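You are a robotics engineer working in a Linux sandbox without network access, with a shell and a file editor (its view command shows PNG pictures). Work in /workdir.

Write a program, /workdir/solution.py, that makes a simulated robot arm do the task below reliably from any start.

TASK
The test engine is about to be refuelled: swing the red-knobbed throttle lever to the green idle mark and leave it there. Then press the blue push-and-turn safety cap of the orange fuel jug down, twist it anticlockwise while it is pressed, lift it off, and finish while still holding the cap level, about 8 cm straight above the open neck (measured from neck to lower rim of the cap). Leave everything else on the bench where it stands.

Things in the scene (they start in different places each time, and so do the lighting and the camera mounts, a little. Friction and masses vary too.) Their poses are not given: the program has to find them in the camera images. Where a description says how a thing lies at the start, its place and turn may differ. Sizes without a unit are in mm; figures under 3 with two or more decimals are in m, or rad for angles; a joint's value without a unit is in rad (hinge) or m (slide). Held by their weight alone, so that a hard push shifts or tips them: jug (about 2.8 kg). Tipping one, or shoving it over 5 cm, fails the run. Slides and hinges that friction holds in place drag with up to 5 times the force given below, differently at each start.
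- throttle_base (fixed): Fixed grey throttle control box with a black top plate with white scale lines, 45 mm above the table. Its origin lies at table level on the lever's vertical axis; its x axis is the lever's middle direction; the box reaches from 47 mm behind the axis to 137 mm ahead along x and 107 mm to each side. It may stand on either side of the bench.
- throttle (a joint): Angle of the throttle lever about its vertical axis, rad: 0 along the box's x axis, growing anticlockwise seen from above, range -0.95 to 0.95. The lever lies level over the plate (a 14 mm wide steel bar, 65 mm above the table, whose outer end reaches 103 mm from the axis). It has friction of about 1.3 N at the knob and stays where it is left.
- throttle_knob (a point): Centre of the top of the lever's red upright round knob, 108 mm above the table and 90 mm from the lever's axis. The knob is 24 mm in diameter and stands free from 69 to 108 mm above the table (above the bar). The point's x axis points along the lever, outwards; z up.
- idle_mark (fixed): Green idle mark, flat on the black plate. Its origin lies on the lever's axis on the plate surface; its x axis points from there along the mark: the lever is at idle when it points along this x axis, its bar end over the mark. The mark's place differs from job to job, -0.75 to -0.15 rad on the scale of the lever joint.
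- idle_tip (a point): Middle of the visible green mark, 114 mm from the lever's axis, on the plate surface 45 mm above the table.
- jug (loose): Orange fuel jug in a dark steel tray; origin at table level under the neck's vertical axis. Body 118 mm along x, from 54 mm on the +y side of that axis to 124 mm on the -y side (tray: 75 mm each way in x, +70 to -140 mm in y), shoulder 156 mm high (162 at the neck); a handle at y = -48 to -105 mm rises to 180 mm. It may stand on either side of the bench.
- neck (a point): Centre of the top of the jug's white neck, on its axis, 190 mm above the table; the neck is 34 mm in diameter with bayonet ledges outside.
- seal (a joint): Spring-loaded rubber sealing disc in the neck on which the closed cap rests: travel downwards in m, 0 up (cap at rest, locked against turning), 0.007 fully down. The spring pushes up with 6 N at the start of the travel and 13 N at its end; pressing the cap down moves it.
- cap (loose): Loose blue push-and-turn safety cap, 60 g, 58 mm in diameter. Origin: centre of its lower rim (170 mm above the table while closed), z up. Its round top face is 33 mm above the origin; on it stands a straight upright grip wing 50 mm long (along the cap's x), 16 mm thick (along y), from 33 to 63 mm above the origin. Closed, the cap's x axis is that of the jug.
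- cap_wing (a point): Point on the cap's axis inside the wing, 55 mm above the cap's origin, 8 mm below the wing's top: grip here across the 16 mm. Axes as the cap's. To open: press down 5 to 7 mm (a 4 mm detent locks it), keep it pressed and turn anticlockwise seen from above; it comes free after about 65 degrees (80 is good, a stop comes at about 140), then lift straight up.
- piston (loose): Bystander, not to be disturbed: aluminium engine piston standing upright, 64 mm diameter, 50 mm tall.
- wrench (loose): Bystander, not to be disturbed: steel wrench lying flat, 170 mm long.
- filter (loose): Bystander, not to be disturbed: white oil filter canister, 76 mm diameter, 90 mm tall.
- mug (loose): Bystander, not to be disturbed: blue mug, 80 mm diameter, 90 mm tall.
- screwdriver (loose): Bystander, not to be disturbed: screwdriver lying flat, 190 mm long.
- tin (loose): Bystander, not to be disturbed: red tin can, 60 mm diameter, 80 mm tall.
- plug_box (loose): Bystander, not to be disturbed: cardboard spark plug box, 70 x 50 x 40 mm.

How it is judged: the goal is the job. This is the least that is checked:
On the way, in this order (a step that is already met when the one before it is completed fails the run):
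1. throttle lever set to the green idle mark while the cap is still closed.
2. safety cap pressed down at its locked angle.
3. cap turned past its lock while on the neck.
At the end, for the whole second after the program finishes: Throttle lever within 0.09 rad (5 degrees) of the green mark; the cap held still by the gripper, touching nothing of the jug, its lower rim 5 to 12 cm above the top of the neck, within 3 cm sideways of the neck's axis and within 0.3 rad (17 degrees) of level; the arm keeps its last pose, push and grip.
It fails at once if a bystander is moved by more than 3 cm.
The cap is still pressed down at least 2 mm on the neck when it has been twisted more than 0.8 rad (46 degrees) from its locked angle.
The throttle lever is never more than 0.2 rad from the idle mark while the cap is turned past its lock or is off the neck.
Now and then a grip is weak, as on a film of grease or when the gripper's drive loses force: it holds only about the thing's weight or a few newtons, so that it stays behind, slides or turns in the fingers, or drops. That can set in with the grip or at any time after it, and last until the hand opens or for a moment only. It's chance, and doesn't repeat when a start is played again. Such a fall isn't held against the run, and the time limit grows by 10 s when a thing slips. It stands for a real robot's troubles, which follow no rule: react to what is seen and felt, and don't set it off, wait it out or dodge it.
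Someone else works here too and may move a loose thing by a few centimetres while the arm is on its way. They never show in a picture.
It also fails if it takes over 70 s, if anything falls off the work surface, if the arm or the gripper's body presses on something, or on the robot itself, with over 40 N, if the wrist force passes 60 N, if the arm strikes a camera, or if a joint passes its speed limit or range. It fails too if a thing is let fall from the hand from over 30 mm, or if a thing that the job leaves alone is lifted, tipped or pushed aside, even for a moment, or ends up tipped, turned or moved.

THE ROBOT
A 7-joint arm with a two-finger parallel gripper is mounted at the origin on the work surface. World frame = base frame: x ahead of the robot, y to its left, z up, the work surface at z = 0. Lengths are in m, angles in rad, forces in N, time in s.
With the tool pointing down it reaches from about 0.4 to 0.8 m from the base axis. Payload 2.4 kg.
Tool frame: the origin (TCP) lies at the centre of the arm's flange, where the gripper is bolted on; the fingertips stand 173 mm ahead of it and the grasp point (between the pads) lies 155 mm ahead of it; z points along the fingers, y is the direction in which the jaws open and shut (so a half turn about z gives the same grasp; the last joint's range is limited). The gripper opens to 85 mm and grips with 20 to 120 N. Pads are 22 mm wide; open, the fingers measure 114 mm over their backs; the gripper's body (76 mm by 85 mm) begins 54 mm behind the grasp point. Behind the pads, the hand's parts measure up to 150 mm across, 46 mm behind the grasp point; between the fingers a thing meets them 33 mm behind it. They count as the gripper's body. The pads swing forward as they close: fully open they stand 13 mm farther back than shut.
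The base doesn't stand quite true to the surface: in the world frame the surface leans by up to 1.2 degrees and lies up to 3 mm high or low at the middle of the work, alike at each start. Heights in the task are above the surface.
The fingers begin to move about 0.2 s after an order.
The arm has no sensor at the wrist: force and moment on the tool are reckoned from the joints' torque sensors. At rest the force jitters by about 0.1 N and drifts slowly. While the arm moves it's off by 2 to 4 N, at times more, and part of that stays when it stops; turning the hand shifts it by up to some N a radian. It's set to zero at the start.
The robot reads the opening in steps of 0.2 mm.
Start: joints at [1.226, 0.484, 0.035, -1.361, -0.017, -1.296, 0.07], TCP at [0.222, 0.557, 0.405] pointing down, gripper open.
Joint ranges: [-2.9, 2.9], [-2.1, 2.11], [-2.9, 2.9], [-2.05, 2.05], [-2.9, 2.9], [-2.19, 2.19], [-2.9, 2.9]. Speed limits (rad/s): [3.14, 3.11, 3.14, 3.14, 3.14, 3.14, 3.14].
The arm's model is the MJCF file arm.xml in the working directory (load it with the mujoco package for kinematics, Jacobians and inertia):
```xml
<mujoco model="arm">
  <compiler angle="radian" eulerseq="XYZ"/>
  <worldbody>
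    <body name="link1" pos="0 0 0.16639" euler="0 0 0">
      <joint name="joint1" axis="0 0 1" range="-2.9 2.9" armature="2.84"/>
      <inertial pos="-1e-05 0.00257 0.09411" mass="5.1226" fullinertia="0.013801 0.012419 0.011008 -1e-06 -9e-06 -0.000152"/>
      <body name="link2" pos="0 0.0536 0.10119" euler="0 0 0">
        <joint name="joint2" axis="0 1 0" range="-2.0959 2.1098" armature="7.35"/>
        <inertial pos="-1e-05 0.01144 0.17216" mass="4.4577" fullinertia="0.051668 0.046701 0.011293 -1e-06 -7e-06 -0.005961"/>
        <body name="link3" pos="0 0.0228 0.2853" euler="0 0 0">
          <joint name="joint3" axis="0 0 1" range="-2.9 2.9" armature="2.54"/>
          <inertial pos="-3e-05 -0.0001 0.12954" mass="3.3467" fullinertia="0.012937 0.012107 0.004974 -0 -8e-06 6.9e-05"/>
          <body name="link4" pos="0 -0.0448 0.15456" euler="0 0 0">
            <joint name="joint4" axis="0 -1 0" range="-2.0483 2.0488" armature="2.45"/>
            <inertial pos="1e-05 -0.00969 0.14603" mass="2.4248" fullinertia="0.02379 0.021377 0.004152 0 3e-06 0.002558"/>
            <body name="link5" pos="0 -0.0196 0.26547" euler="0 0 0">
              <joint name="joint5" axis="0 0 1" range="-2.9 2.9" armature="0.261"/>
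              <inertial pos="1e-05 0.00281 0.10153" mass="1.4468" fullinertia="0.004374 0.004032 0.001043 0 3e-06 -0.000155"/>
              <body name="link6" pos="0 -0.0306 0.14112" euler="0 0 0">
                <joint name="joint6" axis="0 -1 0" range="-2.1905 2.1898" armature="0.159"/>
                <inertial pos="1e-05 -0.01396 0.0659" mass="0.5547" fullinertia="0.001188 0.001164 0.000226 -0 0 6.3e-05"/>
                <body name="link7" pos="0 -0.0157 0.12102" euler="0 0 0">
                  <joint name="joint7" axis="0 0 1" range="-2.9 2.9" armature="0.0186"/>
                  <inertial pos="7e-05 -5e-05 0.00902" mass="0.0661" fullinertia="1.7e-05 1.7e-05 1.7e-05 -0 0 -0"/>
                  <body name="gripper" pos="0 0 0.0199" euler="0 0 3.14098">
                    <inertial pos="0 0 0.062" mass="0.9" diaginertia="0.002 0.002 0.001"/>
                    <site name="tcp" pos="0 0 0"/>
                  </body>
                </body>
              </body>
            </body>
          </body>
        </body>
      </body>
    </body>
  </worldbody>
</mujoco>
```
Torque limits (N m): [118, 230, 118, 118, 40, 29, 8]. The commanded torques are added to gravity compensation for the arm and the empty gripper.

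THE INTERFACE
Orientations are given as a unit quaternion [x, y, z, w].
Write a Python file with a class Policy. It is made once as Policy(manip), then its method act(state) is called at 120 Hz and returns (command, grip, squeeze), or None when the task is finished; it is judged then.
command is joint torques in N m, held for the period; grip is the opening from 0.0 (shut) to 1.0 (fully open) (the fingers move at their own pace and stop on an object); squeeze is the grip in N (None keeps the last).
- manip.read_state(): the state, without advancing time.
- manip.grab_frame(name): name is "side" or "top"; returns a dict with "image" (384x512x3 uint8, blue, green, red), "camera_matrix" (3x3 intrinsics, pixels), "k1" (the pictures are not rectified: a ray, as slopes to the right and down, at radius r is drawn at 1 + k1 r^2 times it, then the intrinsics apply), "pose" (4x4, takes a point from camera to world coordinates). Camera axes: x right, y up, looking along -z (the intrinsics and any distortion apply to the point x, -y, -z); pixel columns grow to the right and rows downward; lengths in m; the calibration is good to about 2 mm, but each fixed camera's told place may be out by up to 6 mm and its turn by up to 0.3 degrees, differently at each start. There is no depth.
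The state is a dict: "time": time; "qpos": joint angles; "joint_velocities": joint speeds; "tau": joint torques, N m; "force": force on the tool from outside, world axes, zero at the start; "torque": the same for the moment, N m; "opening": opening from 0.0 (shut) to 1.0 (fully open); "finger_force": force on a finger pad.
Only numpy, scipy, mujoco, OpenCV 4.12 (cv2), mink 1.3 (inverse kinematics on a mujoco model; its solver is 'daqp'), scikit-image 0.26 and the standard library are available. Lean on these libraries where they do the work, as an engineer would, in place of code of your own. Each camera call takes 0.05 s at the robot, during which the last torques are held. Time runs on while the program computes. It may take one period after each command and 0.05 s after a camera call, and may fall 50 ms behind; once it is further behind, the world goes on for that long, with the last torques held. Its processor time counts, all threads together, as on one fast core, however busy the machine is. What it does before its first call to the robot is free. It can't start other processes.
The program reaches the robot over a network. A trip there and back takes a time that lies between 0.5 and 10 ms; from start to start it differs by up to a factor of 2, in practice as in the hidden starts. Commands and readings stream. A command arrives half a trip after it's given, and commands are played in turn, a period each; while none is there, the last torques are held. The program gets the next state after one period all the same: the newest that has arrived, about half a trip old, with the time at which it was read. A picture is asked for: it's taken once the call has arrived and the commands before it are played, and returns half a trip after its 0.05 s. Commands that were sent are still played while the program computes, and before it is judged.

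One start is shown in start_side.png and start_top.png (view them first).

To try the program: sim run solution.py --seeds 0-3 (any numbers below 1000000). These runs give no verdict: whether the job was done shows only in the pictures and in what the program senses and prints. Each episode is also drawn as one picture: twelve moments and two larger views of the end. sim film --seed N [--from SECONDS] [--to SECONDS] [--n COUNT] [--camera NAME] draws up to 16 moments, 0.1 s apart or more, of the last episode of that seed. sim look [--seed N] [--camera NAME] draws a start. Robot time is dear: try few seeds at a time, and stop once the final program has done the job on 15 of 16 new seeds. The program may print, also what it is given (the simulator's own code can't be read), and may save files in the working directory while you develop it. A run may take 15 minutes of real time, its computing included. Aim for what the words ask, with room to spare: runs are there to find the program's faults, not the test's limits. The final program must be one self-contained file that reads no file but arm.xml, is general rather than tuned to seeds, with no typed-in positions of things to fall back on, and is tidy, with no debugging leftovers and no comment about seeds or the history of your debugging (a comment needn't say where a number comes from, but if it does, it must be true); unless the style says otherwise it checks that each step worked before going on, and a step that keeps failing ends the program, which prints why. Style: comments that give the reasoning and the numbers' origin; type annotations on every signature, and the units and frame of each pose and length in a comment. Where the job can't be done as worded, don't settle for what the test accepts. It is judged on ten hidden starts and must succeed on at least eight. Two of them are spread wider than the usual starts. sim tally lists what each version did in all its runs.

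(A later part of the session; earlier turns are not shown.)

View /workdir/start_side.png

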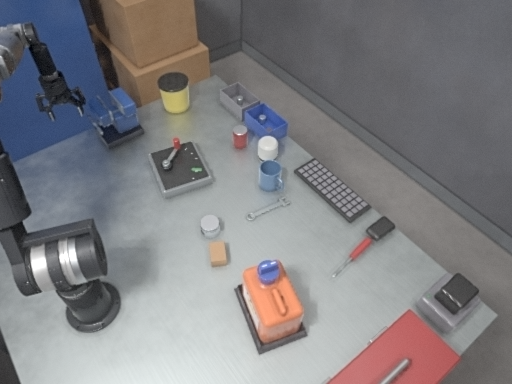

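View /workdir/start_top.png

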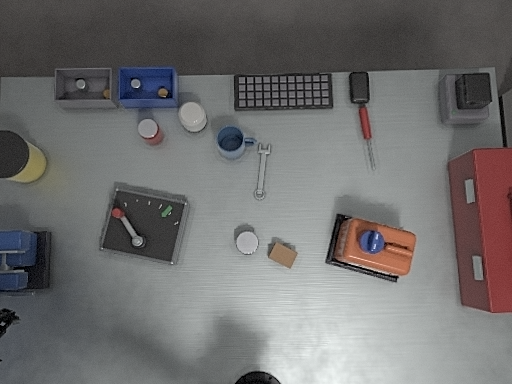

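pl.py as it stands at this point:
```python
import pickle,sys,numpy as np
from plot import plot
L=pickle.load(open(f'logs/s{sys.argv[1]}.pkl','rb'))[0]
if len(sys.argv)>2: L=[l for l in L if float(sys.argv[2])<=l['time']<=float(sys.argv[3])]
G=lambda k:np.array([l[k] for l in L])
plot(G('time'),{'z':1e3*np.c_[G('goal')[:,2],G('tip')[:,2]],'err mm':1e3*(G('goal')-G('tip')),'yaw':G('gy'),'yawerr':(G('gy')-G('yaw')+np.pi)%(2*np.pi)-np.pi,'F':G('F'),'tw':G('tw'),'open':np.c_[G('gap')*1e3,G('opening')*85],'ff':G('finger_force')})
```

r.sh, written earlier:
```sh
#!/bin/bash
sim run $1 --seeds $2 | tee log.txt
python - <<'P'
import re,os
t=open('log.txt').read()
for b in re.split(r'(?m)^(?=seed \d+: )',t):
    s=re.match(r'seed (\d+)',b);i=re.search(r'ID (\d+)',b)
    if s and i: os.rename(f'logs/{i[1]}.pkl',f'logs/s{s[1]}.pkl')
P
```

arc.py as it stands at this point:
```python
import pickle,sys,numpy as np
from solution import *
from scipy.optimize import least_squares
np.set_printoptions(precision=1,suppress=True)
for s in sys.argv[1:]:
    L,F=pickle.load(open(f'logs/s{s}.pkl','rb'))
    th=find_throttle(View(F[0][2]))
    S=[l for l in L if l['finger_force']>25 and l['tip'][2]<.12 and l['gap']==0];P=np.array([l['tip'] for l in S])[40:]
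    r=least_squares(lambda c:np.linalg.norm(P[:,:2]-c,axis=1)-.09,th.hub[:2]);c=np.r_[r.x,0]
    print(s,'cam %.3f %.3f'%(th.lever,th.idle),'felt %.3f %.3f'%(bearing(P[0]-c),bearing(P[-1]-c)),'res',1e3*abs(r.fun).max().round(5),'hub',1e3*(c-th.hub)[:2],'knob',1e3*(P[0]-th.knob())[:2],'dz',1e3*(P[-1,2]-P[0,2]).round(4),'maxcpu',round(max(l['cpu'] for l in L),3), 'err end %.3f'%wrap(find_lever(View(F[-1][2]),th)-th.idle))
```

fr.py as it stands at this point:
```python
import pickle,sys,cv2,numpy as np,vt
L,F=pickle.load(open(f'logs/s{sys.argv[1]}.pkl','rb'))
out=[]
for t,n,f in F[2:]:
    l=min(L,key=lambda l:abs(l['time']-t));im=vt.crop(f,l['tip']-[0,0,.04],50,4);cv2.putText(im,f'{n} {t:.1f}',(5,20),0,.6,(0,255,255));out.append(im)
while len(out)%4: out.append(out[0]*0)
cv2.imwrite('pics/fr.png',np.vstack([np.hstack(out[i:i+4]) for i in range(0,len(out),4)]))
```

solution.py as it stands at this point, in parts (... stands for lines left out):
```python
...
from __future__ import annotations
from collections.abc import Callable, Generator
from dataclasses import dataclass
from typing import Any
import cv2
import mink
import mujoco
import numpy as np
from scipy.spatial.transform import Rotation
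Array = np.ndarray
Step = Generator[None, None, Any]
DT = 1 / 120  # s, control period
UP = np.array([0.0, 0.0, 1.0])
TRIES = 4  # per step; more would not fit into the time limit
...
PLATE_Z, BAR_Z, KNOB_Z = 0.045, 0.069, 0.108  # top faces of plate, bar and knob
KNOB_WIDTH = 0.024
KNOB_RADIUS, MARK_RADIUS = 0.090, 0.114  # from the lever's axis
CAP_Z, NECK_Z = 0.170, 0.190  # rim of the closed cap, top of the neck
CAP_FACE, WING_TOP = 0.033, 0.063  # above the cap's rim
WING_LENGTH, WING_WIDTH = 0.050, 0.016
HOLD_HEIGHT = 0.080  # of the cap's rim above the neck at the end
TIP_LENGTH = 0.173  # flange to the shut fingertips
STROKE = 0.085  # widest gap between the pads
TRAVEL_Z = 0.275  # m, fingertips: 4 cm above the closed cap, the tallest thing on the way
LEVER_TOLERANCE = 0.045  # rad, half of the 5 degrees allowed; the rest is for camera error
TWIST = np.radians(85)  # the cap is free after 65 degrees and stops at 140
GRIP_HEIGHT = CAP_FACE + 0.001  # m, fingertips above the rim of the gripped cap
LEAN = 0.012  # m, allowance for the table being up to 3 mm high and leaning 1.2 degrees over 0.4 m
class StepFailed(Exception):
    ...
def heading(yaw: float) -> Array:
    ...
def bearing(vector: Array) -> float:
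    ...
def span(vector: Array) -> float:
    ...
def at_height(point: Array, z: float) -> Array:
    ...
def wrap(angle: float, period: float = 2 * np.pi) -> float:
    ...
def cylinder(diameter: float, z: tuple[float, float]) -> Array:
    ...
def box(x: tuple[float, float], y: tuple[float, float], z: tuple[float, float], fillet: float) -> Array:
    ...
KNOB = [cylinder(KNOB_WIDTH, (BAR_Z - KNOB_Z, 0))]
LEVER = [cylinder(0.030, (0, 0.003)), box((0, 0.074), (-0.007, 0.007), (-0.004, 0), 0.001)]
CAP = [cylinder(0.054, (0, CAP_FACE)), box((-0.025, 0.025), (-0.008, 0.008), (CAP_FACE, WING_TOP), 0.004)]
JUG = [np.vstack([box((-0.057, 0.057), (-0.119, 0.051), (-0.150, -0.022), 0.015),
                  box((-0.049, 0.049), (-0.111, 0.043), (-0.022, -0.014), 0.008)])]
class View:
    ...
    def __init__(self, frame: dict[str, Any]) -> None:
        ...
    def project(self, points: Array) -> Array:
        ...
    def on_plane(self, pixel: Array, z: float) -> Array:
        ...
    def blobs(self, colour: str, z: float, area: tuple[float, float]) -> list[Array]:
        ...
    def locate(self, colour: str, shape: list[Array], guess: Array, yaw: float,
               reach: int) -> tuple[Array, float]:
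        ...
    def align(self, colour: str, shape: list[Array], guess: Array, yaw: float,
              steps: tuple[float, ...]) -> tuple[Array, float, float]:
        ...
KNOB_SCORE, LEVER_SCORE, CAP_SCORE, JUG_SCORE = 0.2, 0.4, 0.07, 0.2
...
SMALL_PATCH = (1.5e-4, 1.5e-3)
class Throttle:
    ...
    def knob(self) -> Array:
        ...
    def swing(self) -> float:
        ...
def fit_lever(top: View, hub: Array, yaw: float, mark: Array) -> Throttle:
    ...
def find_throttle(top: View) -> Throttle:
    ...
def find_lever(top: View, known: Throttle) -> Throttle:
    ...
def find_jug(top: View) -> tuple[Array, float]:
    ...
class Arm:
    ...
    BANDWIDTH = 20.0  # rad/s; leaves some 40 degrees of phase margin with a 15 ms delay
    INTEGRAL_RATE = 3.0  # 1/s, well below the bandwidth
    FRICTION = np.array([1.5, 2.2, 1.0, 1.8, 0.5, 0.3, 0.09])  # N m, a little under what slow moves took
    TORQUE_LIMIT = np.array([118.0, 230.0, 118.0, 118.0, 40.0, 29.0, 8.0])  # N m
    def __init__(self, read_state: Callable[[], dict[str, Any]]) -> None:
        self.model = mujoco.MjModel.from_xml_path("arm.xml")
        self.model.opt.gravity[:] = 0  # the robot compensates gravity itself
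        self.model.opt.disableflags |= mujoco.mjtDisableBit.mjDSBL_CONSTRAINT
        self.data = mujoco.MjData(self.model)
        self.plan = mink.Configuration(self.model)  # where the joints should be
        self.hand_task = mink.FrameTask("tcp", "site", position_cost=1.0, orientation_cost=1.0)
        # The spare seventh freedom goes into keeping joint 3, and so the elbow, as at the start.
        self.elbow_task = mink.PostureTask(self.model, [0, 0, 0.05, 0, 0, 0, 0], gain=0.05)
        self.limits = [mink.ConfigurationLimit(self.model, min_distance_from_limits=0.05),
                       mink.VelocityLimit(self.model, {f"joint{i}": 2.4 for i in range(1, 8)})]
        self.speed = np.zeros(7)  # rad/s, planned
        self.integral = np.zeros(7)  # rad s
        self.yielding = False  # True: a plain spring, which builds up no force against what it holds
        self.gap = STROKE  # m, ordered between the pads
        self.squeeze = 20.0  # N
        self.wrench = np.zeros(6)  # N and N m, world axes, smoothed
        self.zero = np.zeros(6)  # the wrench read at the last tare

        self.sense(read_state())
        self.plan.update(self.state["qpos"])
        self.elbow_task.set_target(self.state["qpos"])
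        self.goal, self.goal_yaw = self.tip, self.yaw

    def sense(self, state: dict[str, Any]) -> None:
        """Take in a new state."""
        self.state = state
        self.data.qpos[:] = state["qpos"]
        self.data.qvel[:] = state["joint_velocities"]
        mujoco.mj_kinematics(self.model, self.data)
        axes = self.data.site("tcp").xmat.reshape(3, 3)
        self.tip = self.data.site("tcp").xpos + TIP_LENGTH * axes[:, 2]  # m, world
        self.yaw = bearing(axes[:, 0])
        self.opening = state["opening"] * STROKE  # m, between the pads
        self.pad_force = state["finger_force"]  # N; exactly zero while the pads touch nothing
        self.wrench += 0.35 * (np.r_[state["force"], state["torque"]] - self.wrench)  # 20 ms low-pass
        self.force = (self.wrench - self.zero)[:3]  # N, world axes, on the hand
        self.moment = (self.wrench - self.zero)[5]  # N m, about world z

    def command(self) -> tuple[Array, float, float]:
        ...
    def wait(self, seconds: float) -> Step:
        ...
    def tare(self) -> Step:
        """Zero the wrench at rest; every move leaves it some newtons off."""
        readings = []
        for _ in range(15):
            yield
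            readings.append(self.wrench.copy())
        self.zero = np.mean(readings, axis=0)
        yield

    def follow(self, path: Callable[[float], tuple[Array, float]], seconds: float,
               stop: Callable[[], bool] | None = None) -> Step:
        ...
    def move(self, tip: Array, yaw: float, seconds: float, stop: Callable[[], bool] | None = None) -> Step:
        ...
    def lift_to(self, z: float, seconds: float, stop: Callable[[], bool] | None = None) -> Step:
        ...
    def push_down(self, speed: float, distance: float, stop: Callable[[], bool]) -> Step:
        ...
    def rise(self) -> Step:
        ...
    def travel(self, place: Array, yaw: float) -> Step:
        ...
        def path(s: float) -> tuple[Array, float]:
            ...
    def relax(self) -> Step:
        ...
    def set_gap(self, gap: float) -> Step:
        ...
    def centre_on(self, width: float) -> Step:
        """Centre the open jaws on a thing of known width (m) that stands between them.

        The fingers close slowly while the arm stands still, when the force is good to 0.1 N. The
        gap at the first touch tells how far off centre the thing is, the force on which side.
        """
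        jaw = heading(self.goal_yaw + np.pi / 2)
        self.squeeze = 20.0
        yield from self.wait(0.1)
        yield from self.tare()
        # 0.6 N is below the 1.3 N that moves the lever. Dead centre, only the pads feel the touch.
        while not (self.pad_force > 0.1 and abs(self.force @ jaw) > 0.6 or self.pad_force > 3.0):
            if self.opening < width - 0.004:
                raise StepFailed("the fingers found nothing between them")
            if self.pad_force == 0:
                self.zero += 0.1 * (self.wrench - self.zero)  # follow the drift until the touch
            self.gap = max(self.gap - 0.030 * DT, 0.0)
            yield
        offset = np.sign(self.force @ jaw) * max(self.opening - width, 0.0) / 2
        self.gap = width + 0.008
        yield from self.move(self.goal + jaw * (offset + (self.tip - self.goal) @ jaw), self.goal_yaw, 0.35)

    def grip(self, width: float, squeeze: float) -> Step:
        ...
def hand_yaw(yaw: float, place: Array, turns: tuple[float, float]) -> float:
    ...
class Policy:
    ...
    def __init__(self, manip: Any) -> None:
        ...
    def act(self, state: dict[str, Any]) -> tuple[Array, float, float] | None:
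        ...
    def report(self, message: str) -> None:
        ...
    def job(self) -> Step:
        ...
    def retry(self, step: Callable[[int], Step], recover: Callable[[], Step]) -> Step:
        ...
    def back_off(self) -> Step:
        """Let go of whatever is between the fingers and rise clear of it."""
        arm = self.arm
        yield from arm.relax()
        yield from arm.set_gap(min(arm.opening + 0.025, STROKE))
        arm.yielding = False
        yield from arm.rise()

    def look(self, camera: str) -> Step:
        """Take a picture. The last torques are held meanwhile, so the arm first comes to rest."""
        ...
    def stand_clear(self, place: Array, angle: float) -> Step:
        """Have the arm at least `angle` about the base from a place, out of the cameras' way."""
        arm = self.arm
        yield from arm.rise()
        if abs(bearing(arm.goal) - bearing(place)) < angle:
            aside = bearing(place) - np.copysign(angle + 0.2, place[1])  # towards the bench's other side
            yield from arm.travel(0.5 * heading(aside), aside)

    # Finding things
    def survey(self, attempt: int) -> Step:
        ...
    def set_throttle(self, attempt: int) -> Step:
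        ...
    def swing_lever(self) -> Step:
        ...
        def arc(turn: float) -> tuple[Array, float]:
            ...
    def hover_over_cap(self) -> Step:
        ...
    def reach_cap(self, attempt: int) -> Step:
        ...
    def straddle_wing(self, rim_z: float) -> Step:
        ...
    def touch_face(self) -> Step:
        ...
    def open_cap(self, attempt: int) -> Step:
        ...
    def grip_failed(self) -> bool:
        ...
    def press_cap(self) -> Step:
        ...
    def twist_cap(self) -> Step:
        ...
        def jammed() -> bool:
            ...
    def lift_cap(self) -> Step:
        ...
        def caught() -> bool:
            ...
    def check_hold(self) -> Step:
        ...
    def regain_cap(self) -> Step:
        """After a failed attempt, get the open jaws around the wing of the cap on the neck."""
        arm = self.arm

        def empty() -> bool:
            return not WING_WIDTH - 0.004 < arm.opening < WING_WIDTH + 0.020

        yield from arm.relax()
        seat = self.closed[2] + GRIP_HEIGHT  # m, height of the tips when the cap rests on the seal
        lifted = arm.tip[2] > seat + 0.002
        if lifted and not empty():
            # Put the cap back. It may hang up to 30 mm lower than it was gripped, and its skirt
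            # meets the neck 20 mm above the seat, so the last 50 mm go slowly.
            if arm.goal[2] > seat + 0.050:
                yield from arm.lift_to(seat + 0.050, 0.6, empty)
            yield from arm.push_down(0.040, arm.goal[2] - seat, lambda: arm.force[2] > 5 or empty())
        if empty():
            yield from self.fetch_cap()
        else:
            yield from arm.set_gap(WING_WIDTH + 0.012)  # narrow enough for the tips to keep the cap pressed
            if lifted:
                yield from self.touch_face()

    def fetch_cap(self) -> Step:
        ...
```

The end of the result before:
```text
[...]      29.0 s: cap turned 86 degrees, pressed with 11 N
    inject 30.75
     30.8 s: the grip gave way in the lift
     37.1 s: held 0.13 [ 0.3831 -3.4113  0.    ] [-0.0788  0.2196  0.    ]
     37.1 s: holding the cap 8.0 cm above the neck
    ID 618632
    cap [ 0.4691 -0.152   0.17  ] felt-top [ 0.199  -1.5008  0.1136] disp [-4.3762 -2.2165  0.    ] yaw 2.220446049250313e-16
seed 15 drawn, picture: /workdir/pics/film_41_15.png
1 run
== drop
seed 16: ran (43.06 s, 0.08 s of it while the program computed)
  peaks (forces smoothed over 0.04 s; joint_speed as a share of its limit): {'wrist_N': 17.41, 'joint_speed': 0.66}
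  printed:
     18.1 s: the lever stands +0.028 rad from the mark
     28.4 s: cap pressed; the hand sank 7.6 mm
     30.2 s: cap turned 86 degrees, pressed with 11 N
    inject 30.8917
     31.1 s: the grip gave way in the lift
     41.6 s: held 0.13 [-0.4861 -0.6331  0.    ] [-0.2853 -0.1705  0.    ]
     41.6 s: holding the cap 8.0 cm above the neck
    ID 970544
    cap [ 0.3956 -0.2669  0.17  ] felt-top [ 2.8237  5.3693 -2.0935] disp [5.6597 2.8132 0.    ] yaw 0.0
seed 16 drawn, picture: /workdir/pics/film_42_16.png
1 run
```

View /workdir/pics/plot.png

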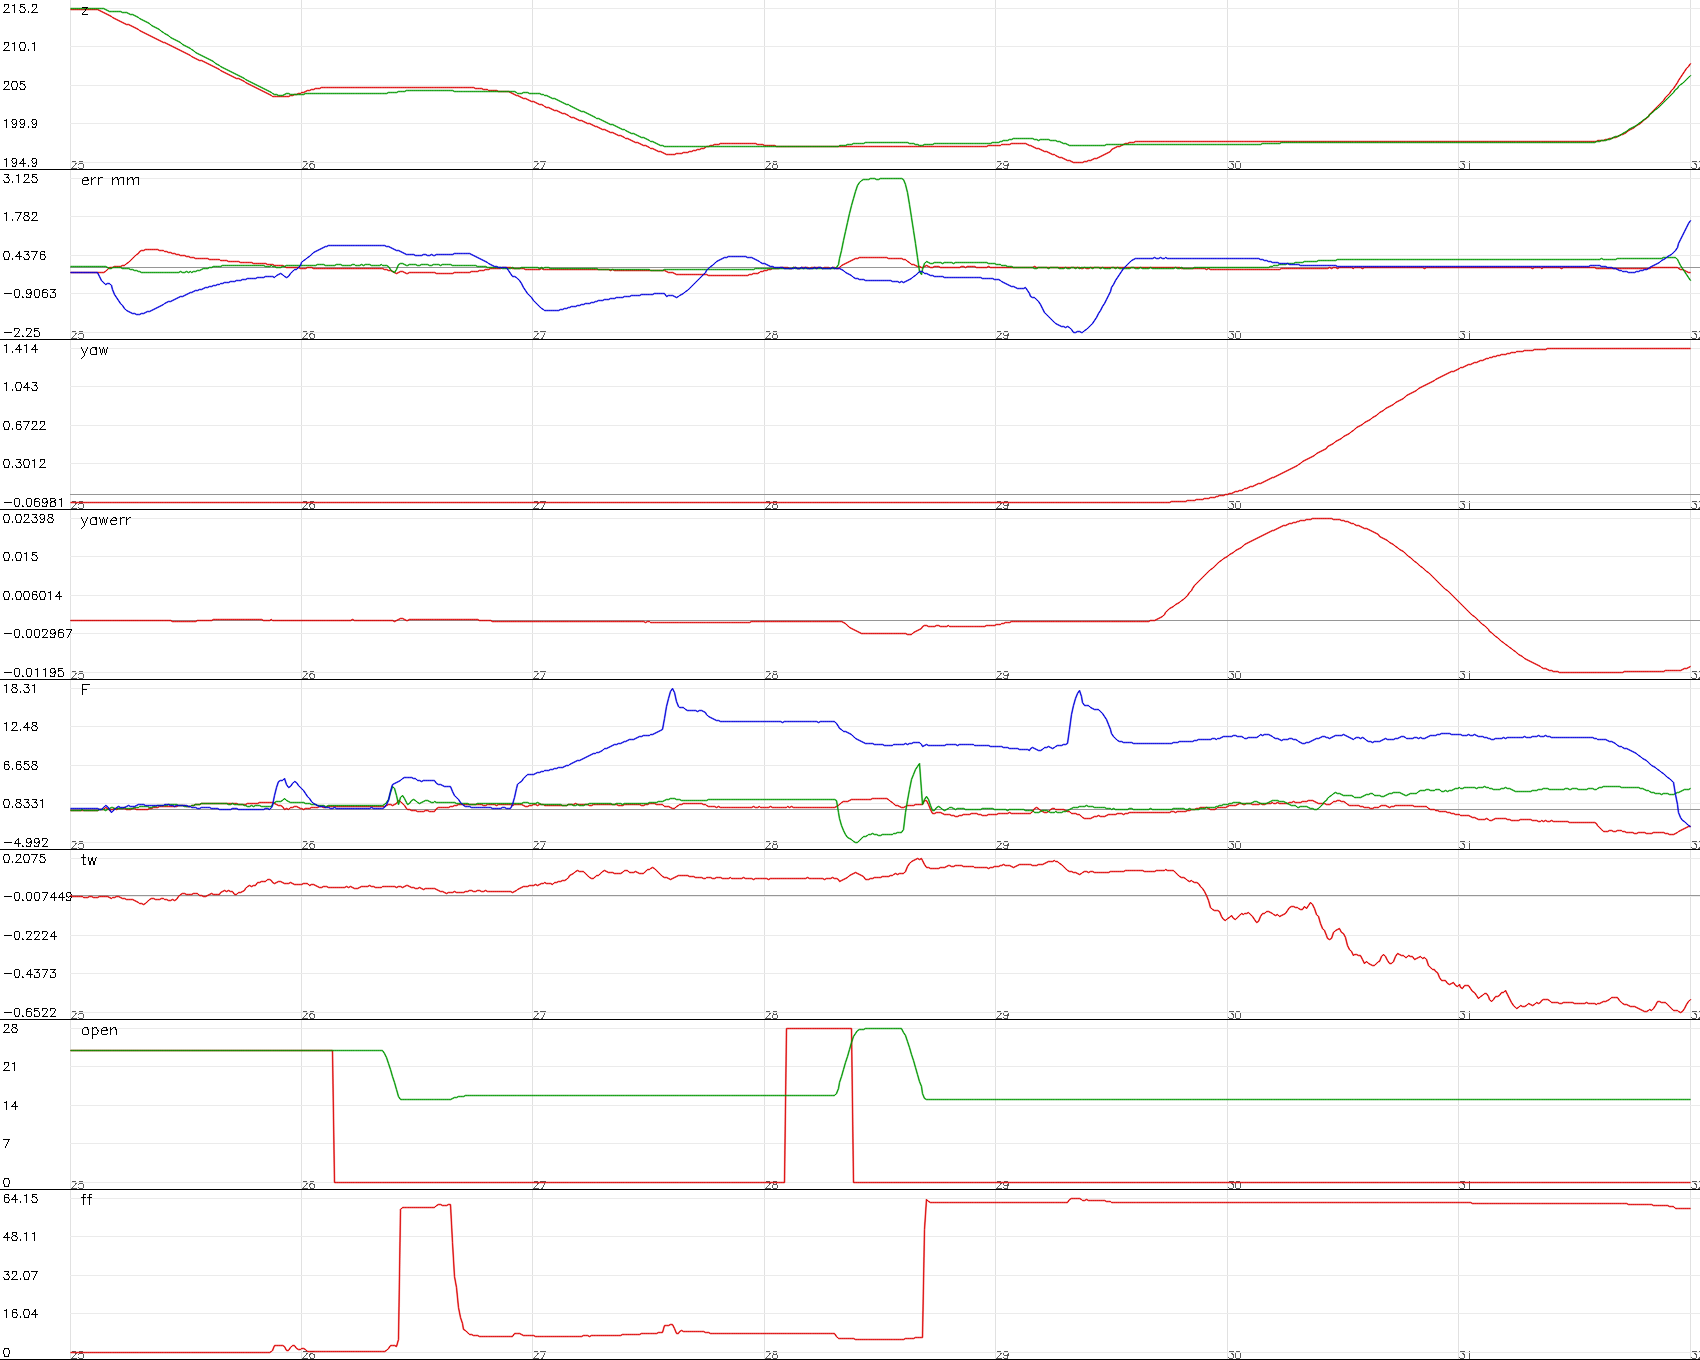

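```bash
cd /workdir; python - <<'E'
s=open('solution.py').read()
def rep(a,b):
    global s
    assert s.count(a)==1,(s.count(a),a)
    s=s.replace(a,b)
rep('''        arm = self.arm

        def jammed() -> bool:
            # Twice what the sensing error reaches in a twist, and about the least that moves the jug.
            return abs(arm.moment) > 0.8 or span(arm.force) > 12
''','''        arm = self.arm
        resting = arm.force

        def jammed() -> bool:
            # The sensed moment drifts too much in a turn, so the hand's lag stands in for it:
            # 0.1 rad takes about 1 N m. 12 N sideways is about what would rock the pressed jug.
            return abs(wrap(arm.goal_yaw - arm.yaw)) > 0.1 or span(arm.force - resting) > 12
''')
rep('''        self.wrench = np.zeros(6)  # N and N m, world axes, smoothed
        self.zero = np.zeros(6)  # the wrench read at the last tare
''','''        self.reading = np.zeros(3)  # N, world axes: the sensed force, smoothed
        self.zero = np.zeros(3)  # N, world axes: the reading at the last tare
''')
rep('''        self.wrench += 0.35 * (np.r_[state["force"], state["torque"]] - self.wrench)  # 20 ms low-pass
        self.force = (self.wrench - self.zero)[:3]  # N, world axes, on the hand
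        self.moment = (self.wrench - self.zero)[5]  # N m, about world z
''','''        self.reading = self.reading + 0.35 * (state["force"] - self.reading)  # 20 ms low-pass
        self.force = self.reading - self.zero  # N, world axes, on the hand
''')
rep('Zero the wrench at rest','Zero the force at rest')
rep('self.wrench.copy()','self.reading')
rep('self.zero += 0.1 * (self.wrench - self.zero)','self.zero += 0.1 * self.force')
rep('yield from arm.set_gap(WING_WIDTH + 0.012)  # narrow','yield from arm.set_gap(arm.opening + 0.010)  # narrow')
open('solution.py','w').write(s)
E
sed -i 's/tw=a.moment/tw=state["torque"][2]/' tail.py
(cat solution.py tail.py; sed s/@MODE@/high/ inj.py) > dev.py; ./r.sh dev.py 17-18; python - <<'E'
import pickle,glob,numpy as np
from solution import *
for f in sorted(glob.glob('logs/s*')):
    L,_=pickle.load(open(f,'rb'));S=[l for l in L if l['finger_force']>40 and l['F'][2]>7]
    Q=np.array([l['qpos'] for l in L])
    print(f,'lat %.1f lag %.3f'%(max(span(l['F']-S[0]['F']) for l in S),max(abs(wrap(l['gy']-l['yaw'])) for l in S)),'endFz %.1f'%L[-1]['F'][2],abs(Q).max(0).round(2))
E
```

```text
seed 17: ran (49.04 s)
  peaks (forces smoothed over 0.04 s; joint_speed as a share of its limit): {'wrist_N': 19.9, 'joint_speed': 0.66}
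  printed:
     17.6 s: the lever stands +0.019 rad from the mark
     27.8 s: cap pressed; the hand sank 7.7 mm
     29.7 s: cap turned 86 degrees, pressed with 12 N
    inject 31.425
     31.6 s: the grip gave way in the lift
     34.2 s: the fingers met something on the way down to the wing
     40.6 s: the fingers closed to 3 mm, not 16 mm
     47.6 s: the fingers closed to 4 mm, not 16 mm
    Giving up: open_cap failed 4 times
    ID 690642
    cap [ 0.5984 -0.3292  0.17  ] felt-top [ 5.6168 -5.0239 -1.2659] disp [ 6.1482 -4.39    0.    ] yaw 0.0
seed 18: ran (41.35 s, 0.05 s of it while the program computed)
  peaks (forces smoothed over 0.04 s; joint_speed as a share of its limit): {'wrist_N': 26.36, 'joint_speed': 0.66}
  printed:
     16.3 s: the lever stands -0.002 rad from the mark
     25.6 s: cap pressed; the hand sank 7.9 mm
     25.6 s: the grip gave way in the twist
     27.4 s: cap pressed; the hand sank 7.7 mm
     29.2 s: cap turned 86 degrees, pressed with 13 N
    inject 30.9833
     31.2 s: the grip gave way in the lift
     37.7 s: the cap is still caught on the neck
     39.9 s: the cap did not bottom out; the hand sank -9.9 mm
    Giving up: open_cap failed 4 times
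    ID 944124
    cap [0.5065 0.3478 0.17  ] felt-top [-1.7755 -3.8195  7.9349] disp [ 2.6006 14.7624 -0.    ] yaw 0.0
seed 17 drawn, picture: /workdir/pics/film_44_17.png
seed 18 drawn, picture: /workdir/pics/film_44_18.png
2 run
logs/s0.pkl lat 7.3 lag 0.032 endFz -0.7 [1.23 0.62 0.04 1.68 0.02 1.39 1.87]
logs/s1.pkl lat 4.3 lag 0.024 endFz -1.7 [1.23 0.69 0.04 1.67 0.03 1.44 2.13]
logs/s10.pkl lat 2.9 lag 0.025 endFz -2.2 [1.23 0.72 0.04 1.43 0.03 1.52 1.89]
logs/s11.pkl lat 2.3 lag 0.025 endFz -0.9 [1.23 0.49 0.04 1.94 0.02 1.39 1.87]
logs/s12.pkl lat 2.2 lag 0.024 endFz -0.9 [1.23 0.58 0.04 1.71 0.03 1.42 2.27]
logs/s13.pkl lat 4.0 lag 0.025 endFz -0.6 [1.23 0.57 0.04 1.76 0.02 1.39 1.89]
logs/s14.pkl lat 2.6 lag 0.027 endFz -0.8 [1.23 0.6  0.04 1.74 0.03 1.39 2.1 ]
logs/s15.pkl lat 3.3 lag 0.025 endFz -1.0 [1.23 0.63 0.04 1.74 0.03 1.4  1.58]
logs/s16.pkl lat 3.5 lag 0.025 endFz -2.1 [1.23 0.66 0.04 1.79 0.03 1.42 2.08]
logs/s17.pkl lat 4.8 lag 0.026 endFz 1.2 [1.23 0.73 0.04 1.72 0.03 1.57 1.92]
logs/s18.pkl lat 3.4 lag 0.025 endFz 15.4 [1.23 0.65 0.04 1.63 0.03 1.46 2.42]
logs/s2.pkl lat 2.4 lag 0.025 endFz -1.4 [1.23 0.9  0.04 1.37 0.03 1.62 1.72]
logs/s3.pkl lat 2.8 lag 0.004 endFz -1.2 [1.23 0.72 0.04 1.63 0.03 1.46 2.4 ]
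logs/s4.pkl lat 4.7 lag 0.026 endFz -1.8 [1.23 0.64 0.04 1.68 0.03 1.43 1.61]
logs/s5.pkl lat 2.6 lag 0.025 endFz -1.2 [1.23 0.59 0.04 1.65 0.02 1.45 2.07]
logs/s6.pkl lat 5.2 lag 0.024 endFz -0.6 [1.23 0.8  0.04 1.5  0.03 1.53 1.73]
logs/s7.pkl lat 3.7 lag 0.024 endFz -0.6 [1.23 0.73 0.04 1.69 0.03 1.47 2.7 ]
logs/s8.pkl lat 6.4 lag 0.025 endFz -2.2 [1.23 0.76 0.04 1.67 0.03 1.49 2.05]
logs/s9.pkl lat 4.5 lag 0.025 endFz -0.8 [1.23 0.67 0.04 1.61 0.03 1.54 2.5 ]
```

```bash
cd /workdir; cat > fr.py <<'E'
import pickle,sys,cv2,numpy as np,vt
out=[]
for s in sys.argv[1:]:
  L,F=pickle.load(open(f'logs/s{s}.pkl','rb'))
  c=[l for l in L if l['finger_force']>40 and l['F'][2]>7][0]['tip']
  for t,n,f in F[4:]:
    im=vt.crop(f,c+[0,0,.01],35,5);cv2.putText(im,f'{s} {n} {t:.1f}',(5,20),0,.6,(0,255,255));out.append(im)
while len(out)%5: out.append(out[0]*0)
cv2.imwrite('pics/fr.png',np.vstack([np.hstack(out[i:i+5]) for i in range(0,len(out),5)]))
E
python fr.py 17 18; python pl.py 18 30 41; sim film --seed 17 --from 31.4 --to 33 --n 12 --camera side
```

View /workdir/pics/fr.png

View /workdir/pics/plot.png

```text
picture: /workdir/pics/part_0_17.png
```

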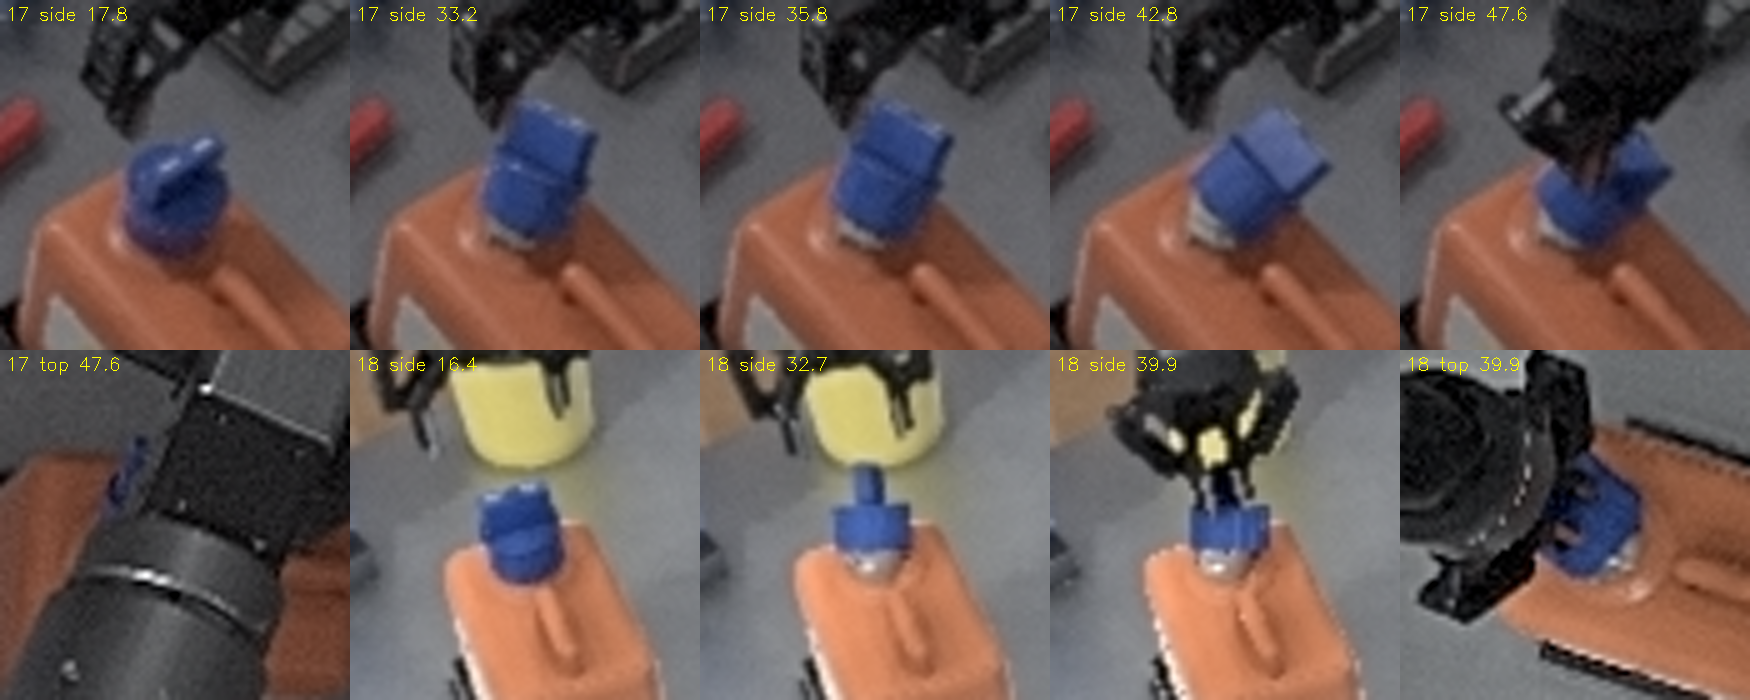

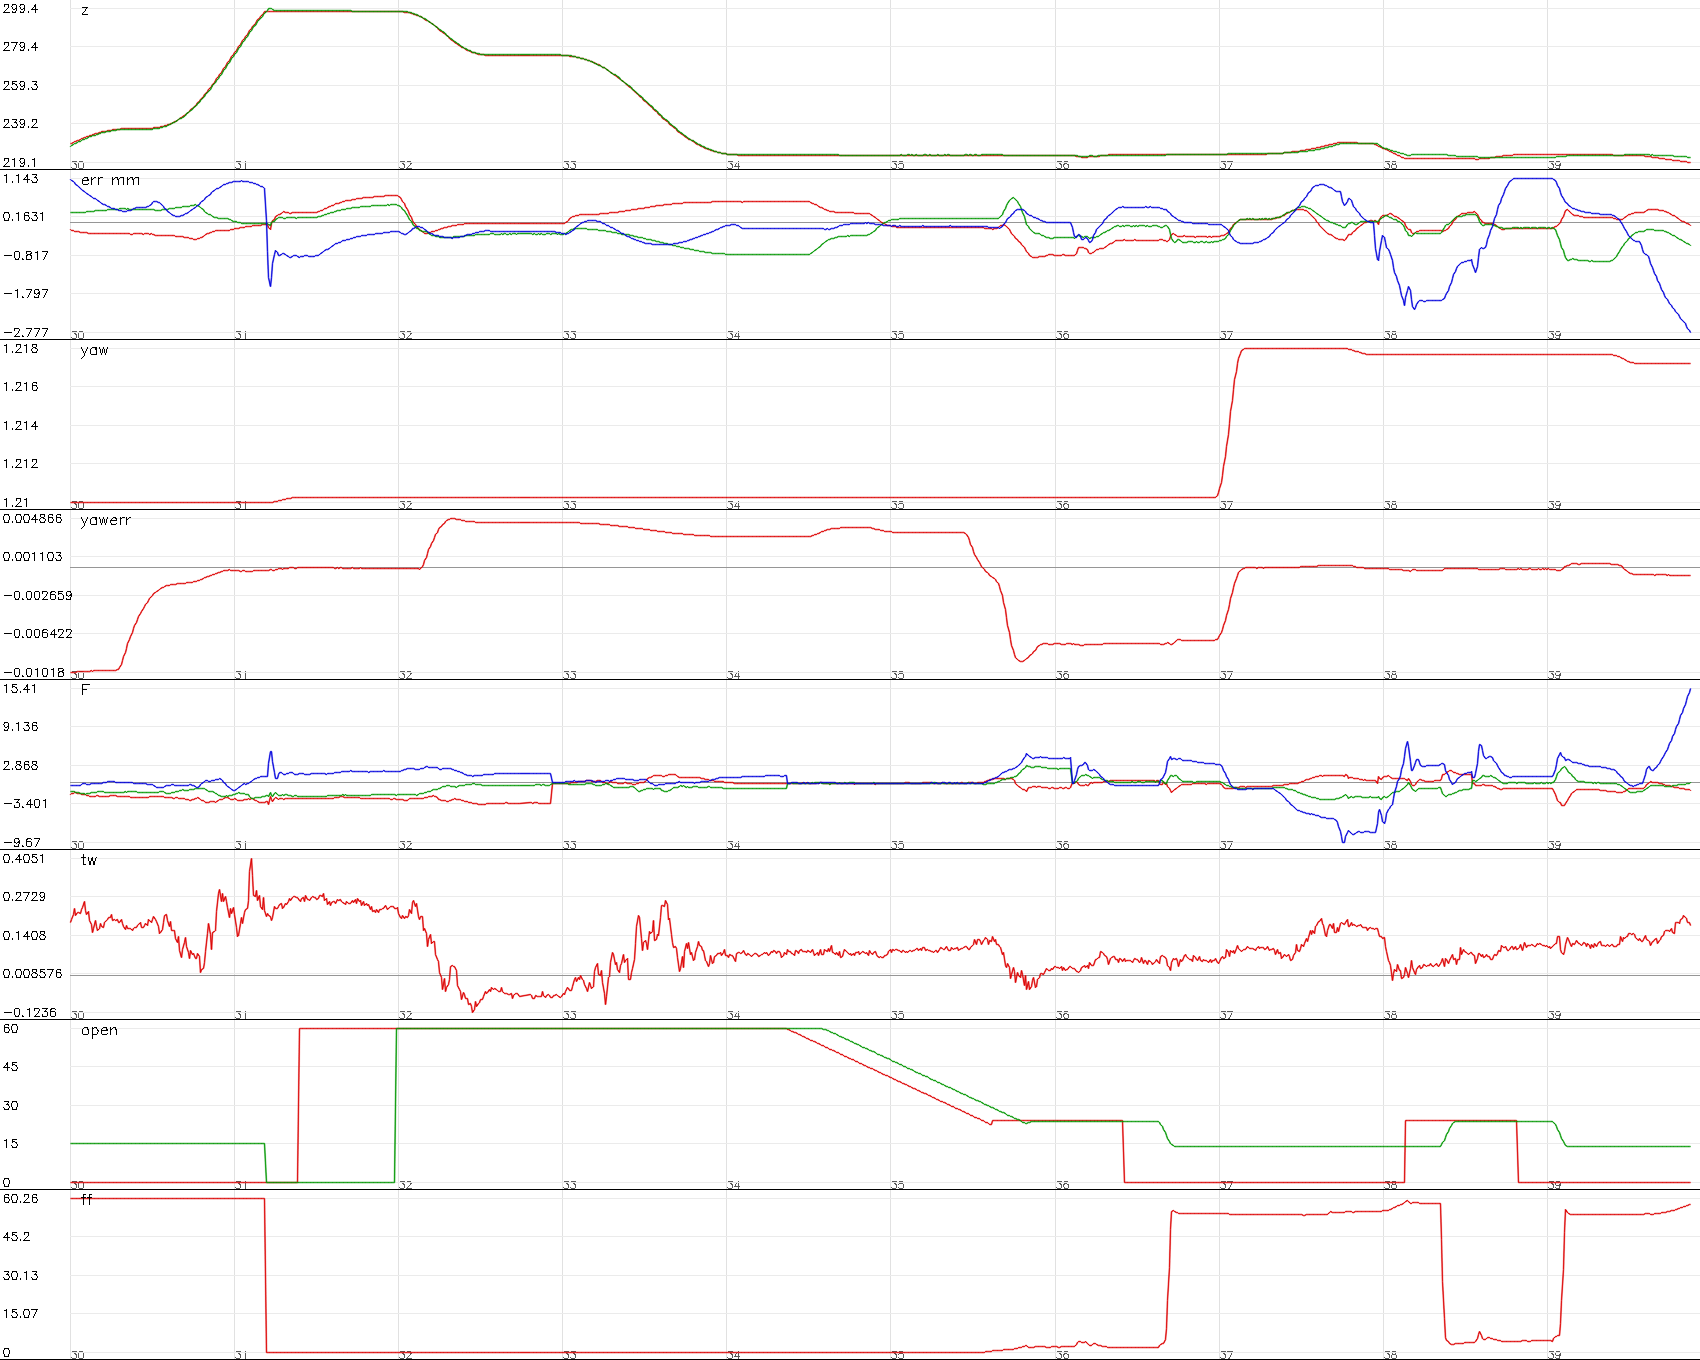

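```bash
cd /workdir; cat > inj2.py <<'E'


_Q = Policy
class Policy(_Q):
    def job(s):
        a = s.arm
        yield from s.survey(0); yield from s.reach_cap(0)
        yield from a.grip(WING_WIDTH, 60.); yield from s.press_cap(); yield from s.twist_cap()
        h = (.045, .06, .075)[int(s.cap[0] * 1e5) % 3]
        yield from a.lift_to(s.closed[2] + GRIP_HEIGHT + h, 1.2)
        a.gap = .019; yield from a.wait(.8); print('dropped from', h)
        yield from a.lift_to(.35, .6)
        side = yield from s.look('side')
        yield from s.stand_clear(s.closed, .6)
        top = yield from s.look('top')
        s.frames.append((0, 'info', dict(closed=s.closed, side=s.side_error, top=s.cap - s.closed, yaw=s.locked_yaw + TWIST)))
E
cat solution.py tail.py inj2.py > dev.py; ./r.sh dev.py 20-25 | grep -v -e peaks -e printed -e drawn; python - <<'E'
import pickle,cv2,numpy as np,vt
out=[]
for s in range(20,26):
    L,F=pickle.load(open(f'logs/s{s}.pkl','rb'));I=F[-3][2]
    out+=[vt.crop(F[k][2],I['closed']+.03*np.array([0,0,1]),40,4) for k in(-5,-4)]
cv2.imwrite('pics/fr.png',np.vstack([np.hstack(out[i:i+4]) for i in range(0,len(out),4)]))
E
```

View /workdir/pics/fr.png

```text
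seed 20: ran (20.76 s)
     12.9 s: cap pressed; the hand sank 7.6 mm
     14.8 s: cap turned 86 degrees, pressed with 13 N
    dropped from 0.075
    ID 113214
    cap [0.4981 0.1179 0.17  ] felt-top [-0.8154  1.4405  4.5413] disp [0.6798 0.7044 0.    ] yaw 0.0
seed 21: ran (22.13 s)
     13.9 s: cap pressed; the hand sank 7.6 mm
     15.8 s: cap turned 86 degrees, pressed with 12 N
    dropped from 0.075
    ID 73630
    cap [ 0.5707 -0.3563  0.17  ] felt-top [-3.9571 -3.6281 -2.0122] disp [-7.7431 -3.0169  0.    ] yaw -2.220446049250313e-16
seed 22: ran (20.07 s)
     12.3 s: cap pressed; the hand sank 7.5 mm
     14.2 s: cap turned 86 degrees, pressed with 12 N
    dropped from 0.06
    ID 350821
    cap [0.589 0.305 0.17 ] felt-top [-1.3149 -1.0552  8.0387] disp [-0.2855  9.2133  0.    ] yaw 0.0
seed 23: ran (21.62 s)
     13.4 s: cap pressed; the hand sank 7.7 mm
     15.3 s: cap turned 86 degrees, pressed with 12 N
    dropped from 0.06
    ID 144882
    cap [ 0.624  -0.3069  0.17  ] felt-top [ 1.2976  5.4851 -0.5205] disp [-6.0201  4.174   0.    ] yaw -2.220446049250313e-16
seed 24: ran (19.46 s)
     11.8 s: cap pressed; the hand sank 7.5 mm
     13.7 s: cap turned 86 degrees, pressed with 11 N
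    dropped from 0.045
    ID 88727
    cap [0.543  0.3575 0.17  ] felt-top [  3.5917 -10.408    8.3395] disp [ 3.0909 -9.7118  0.    ] yaw 0.0
seed 25: ran (22.09 s)
     13.8 s: cap pressed; the hand sank 7.7 mm
     15.7 s: cap turned 86 degrees, pressed with 12 N
    dropped from 0.075
    ID 630473
    cap [ 0.4984 -0.2186  0.17  ] felt-top [ 2.4181  0.1986 -0.4369] disp [7.117  5.2814 0.    ] yaw -4.440892098500626e-16
6 run
```

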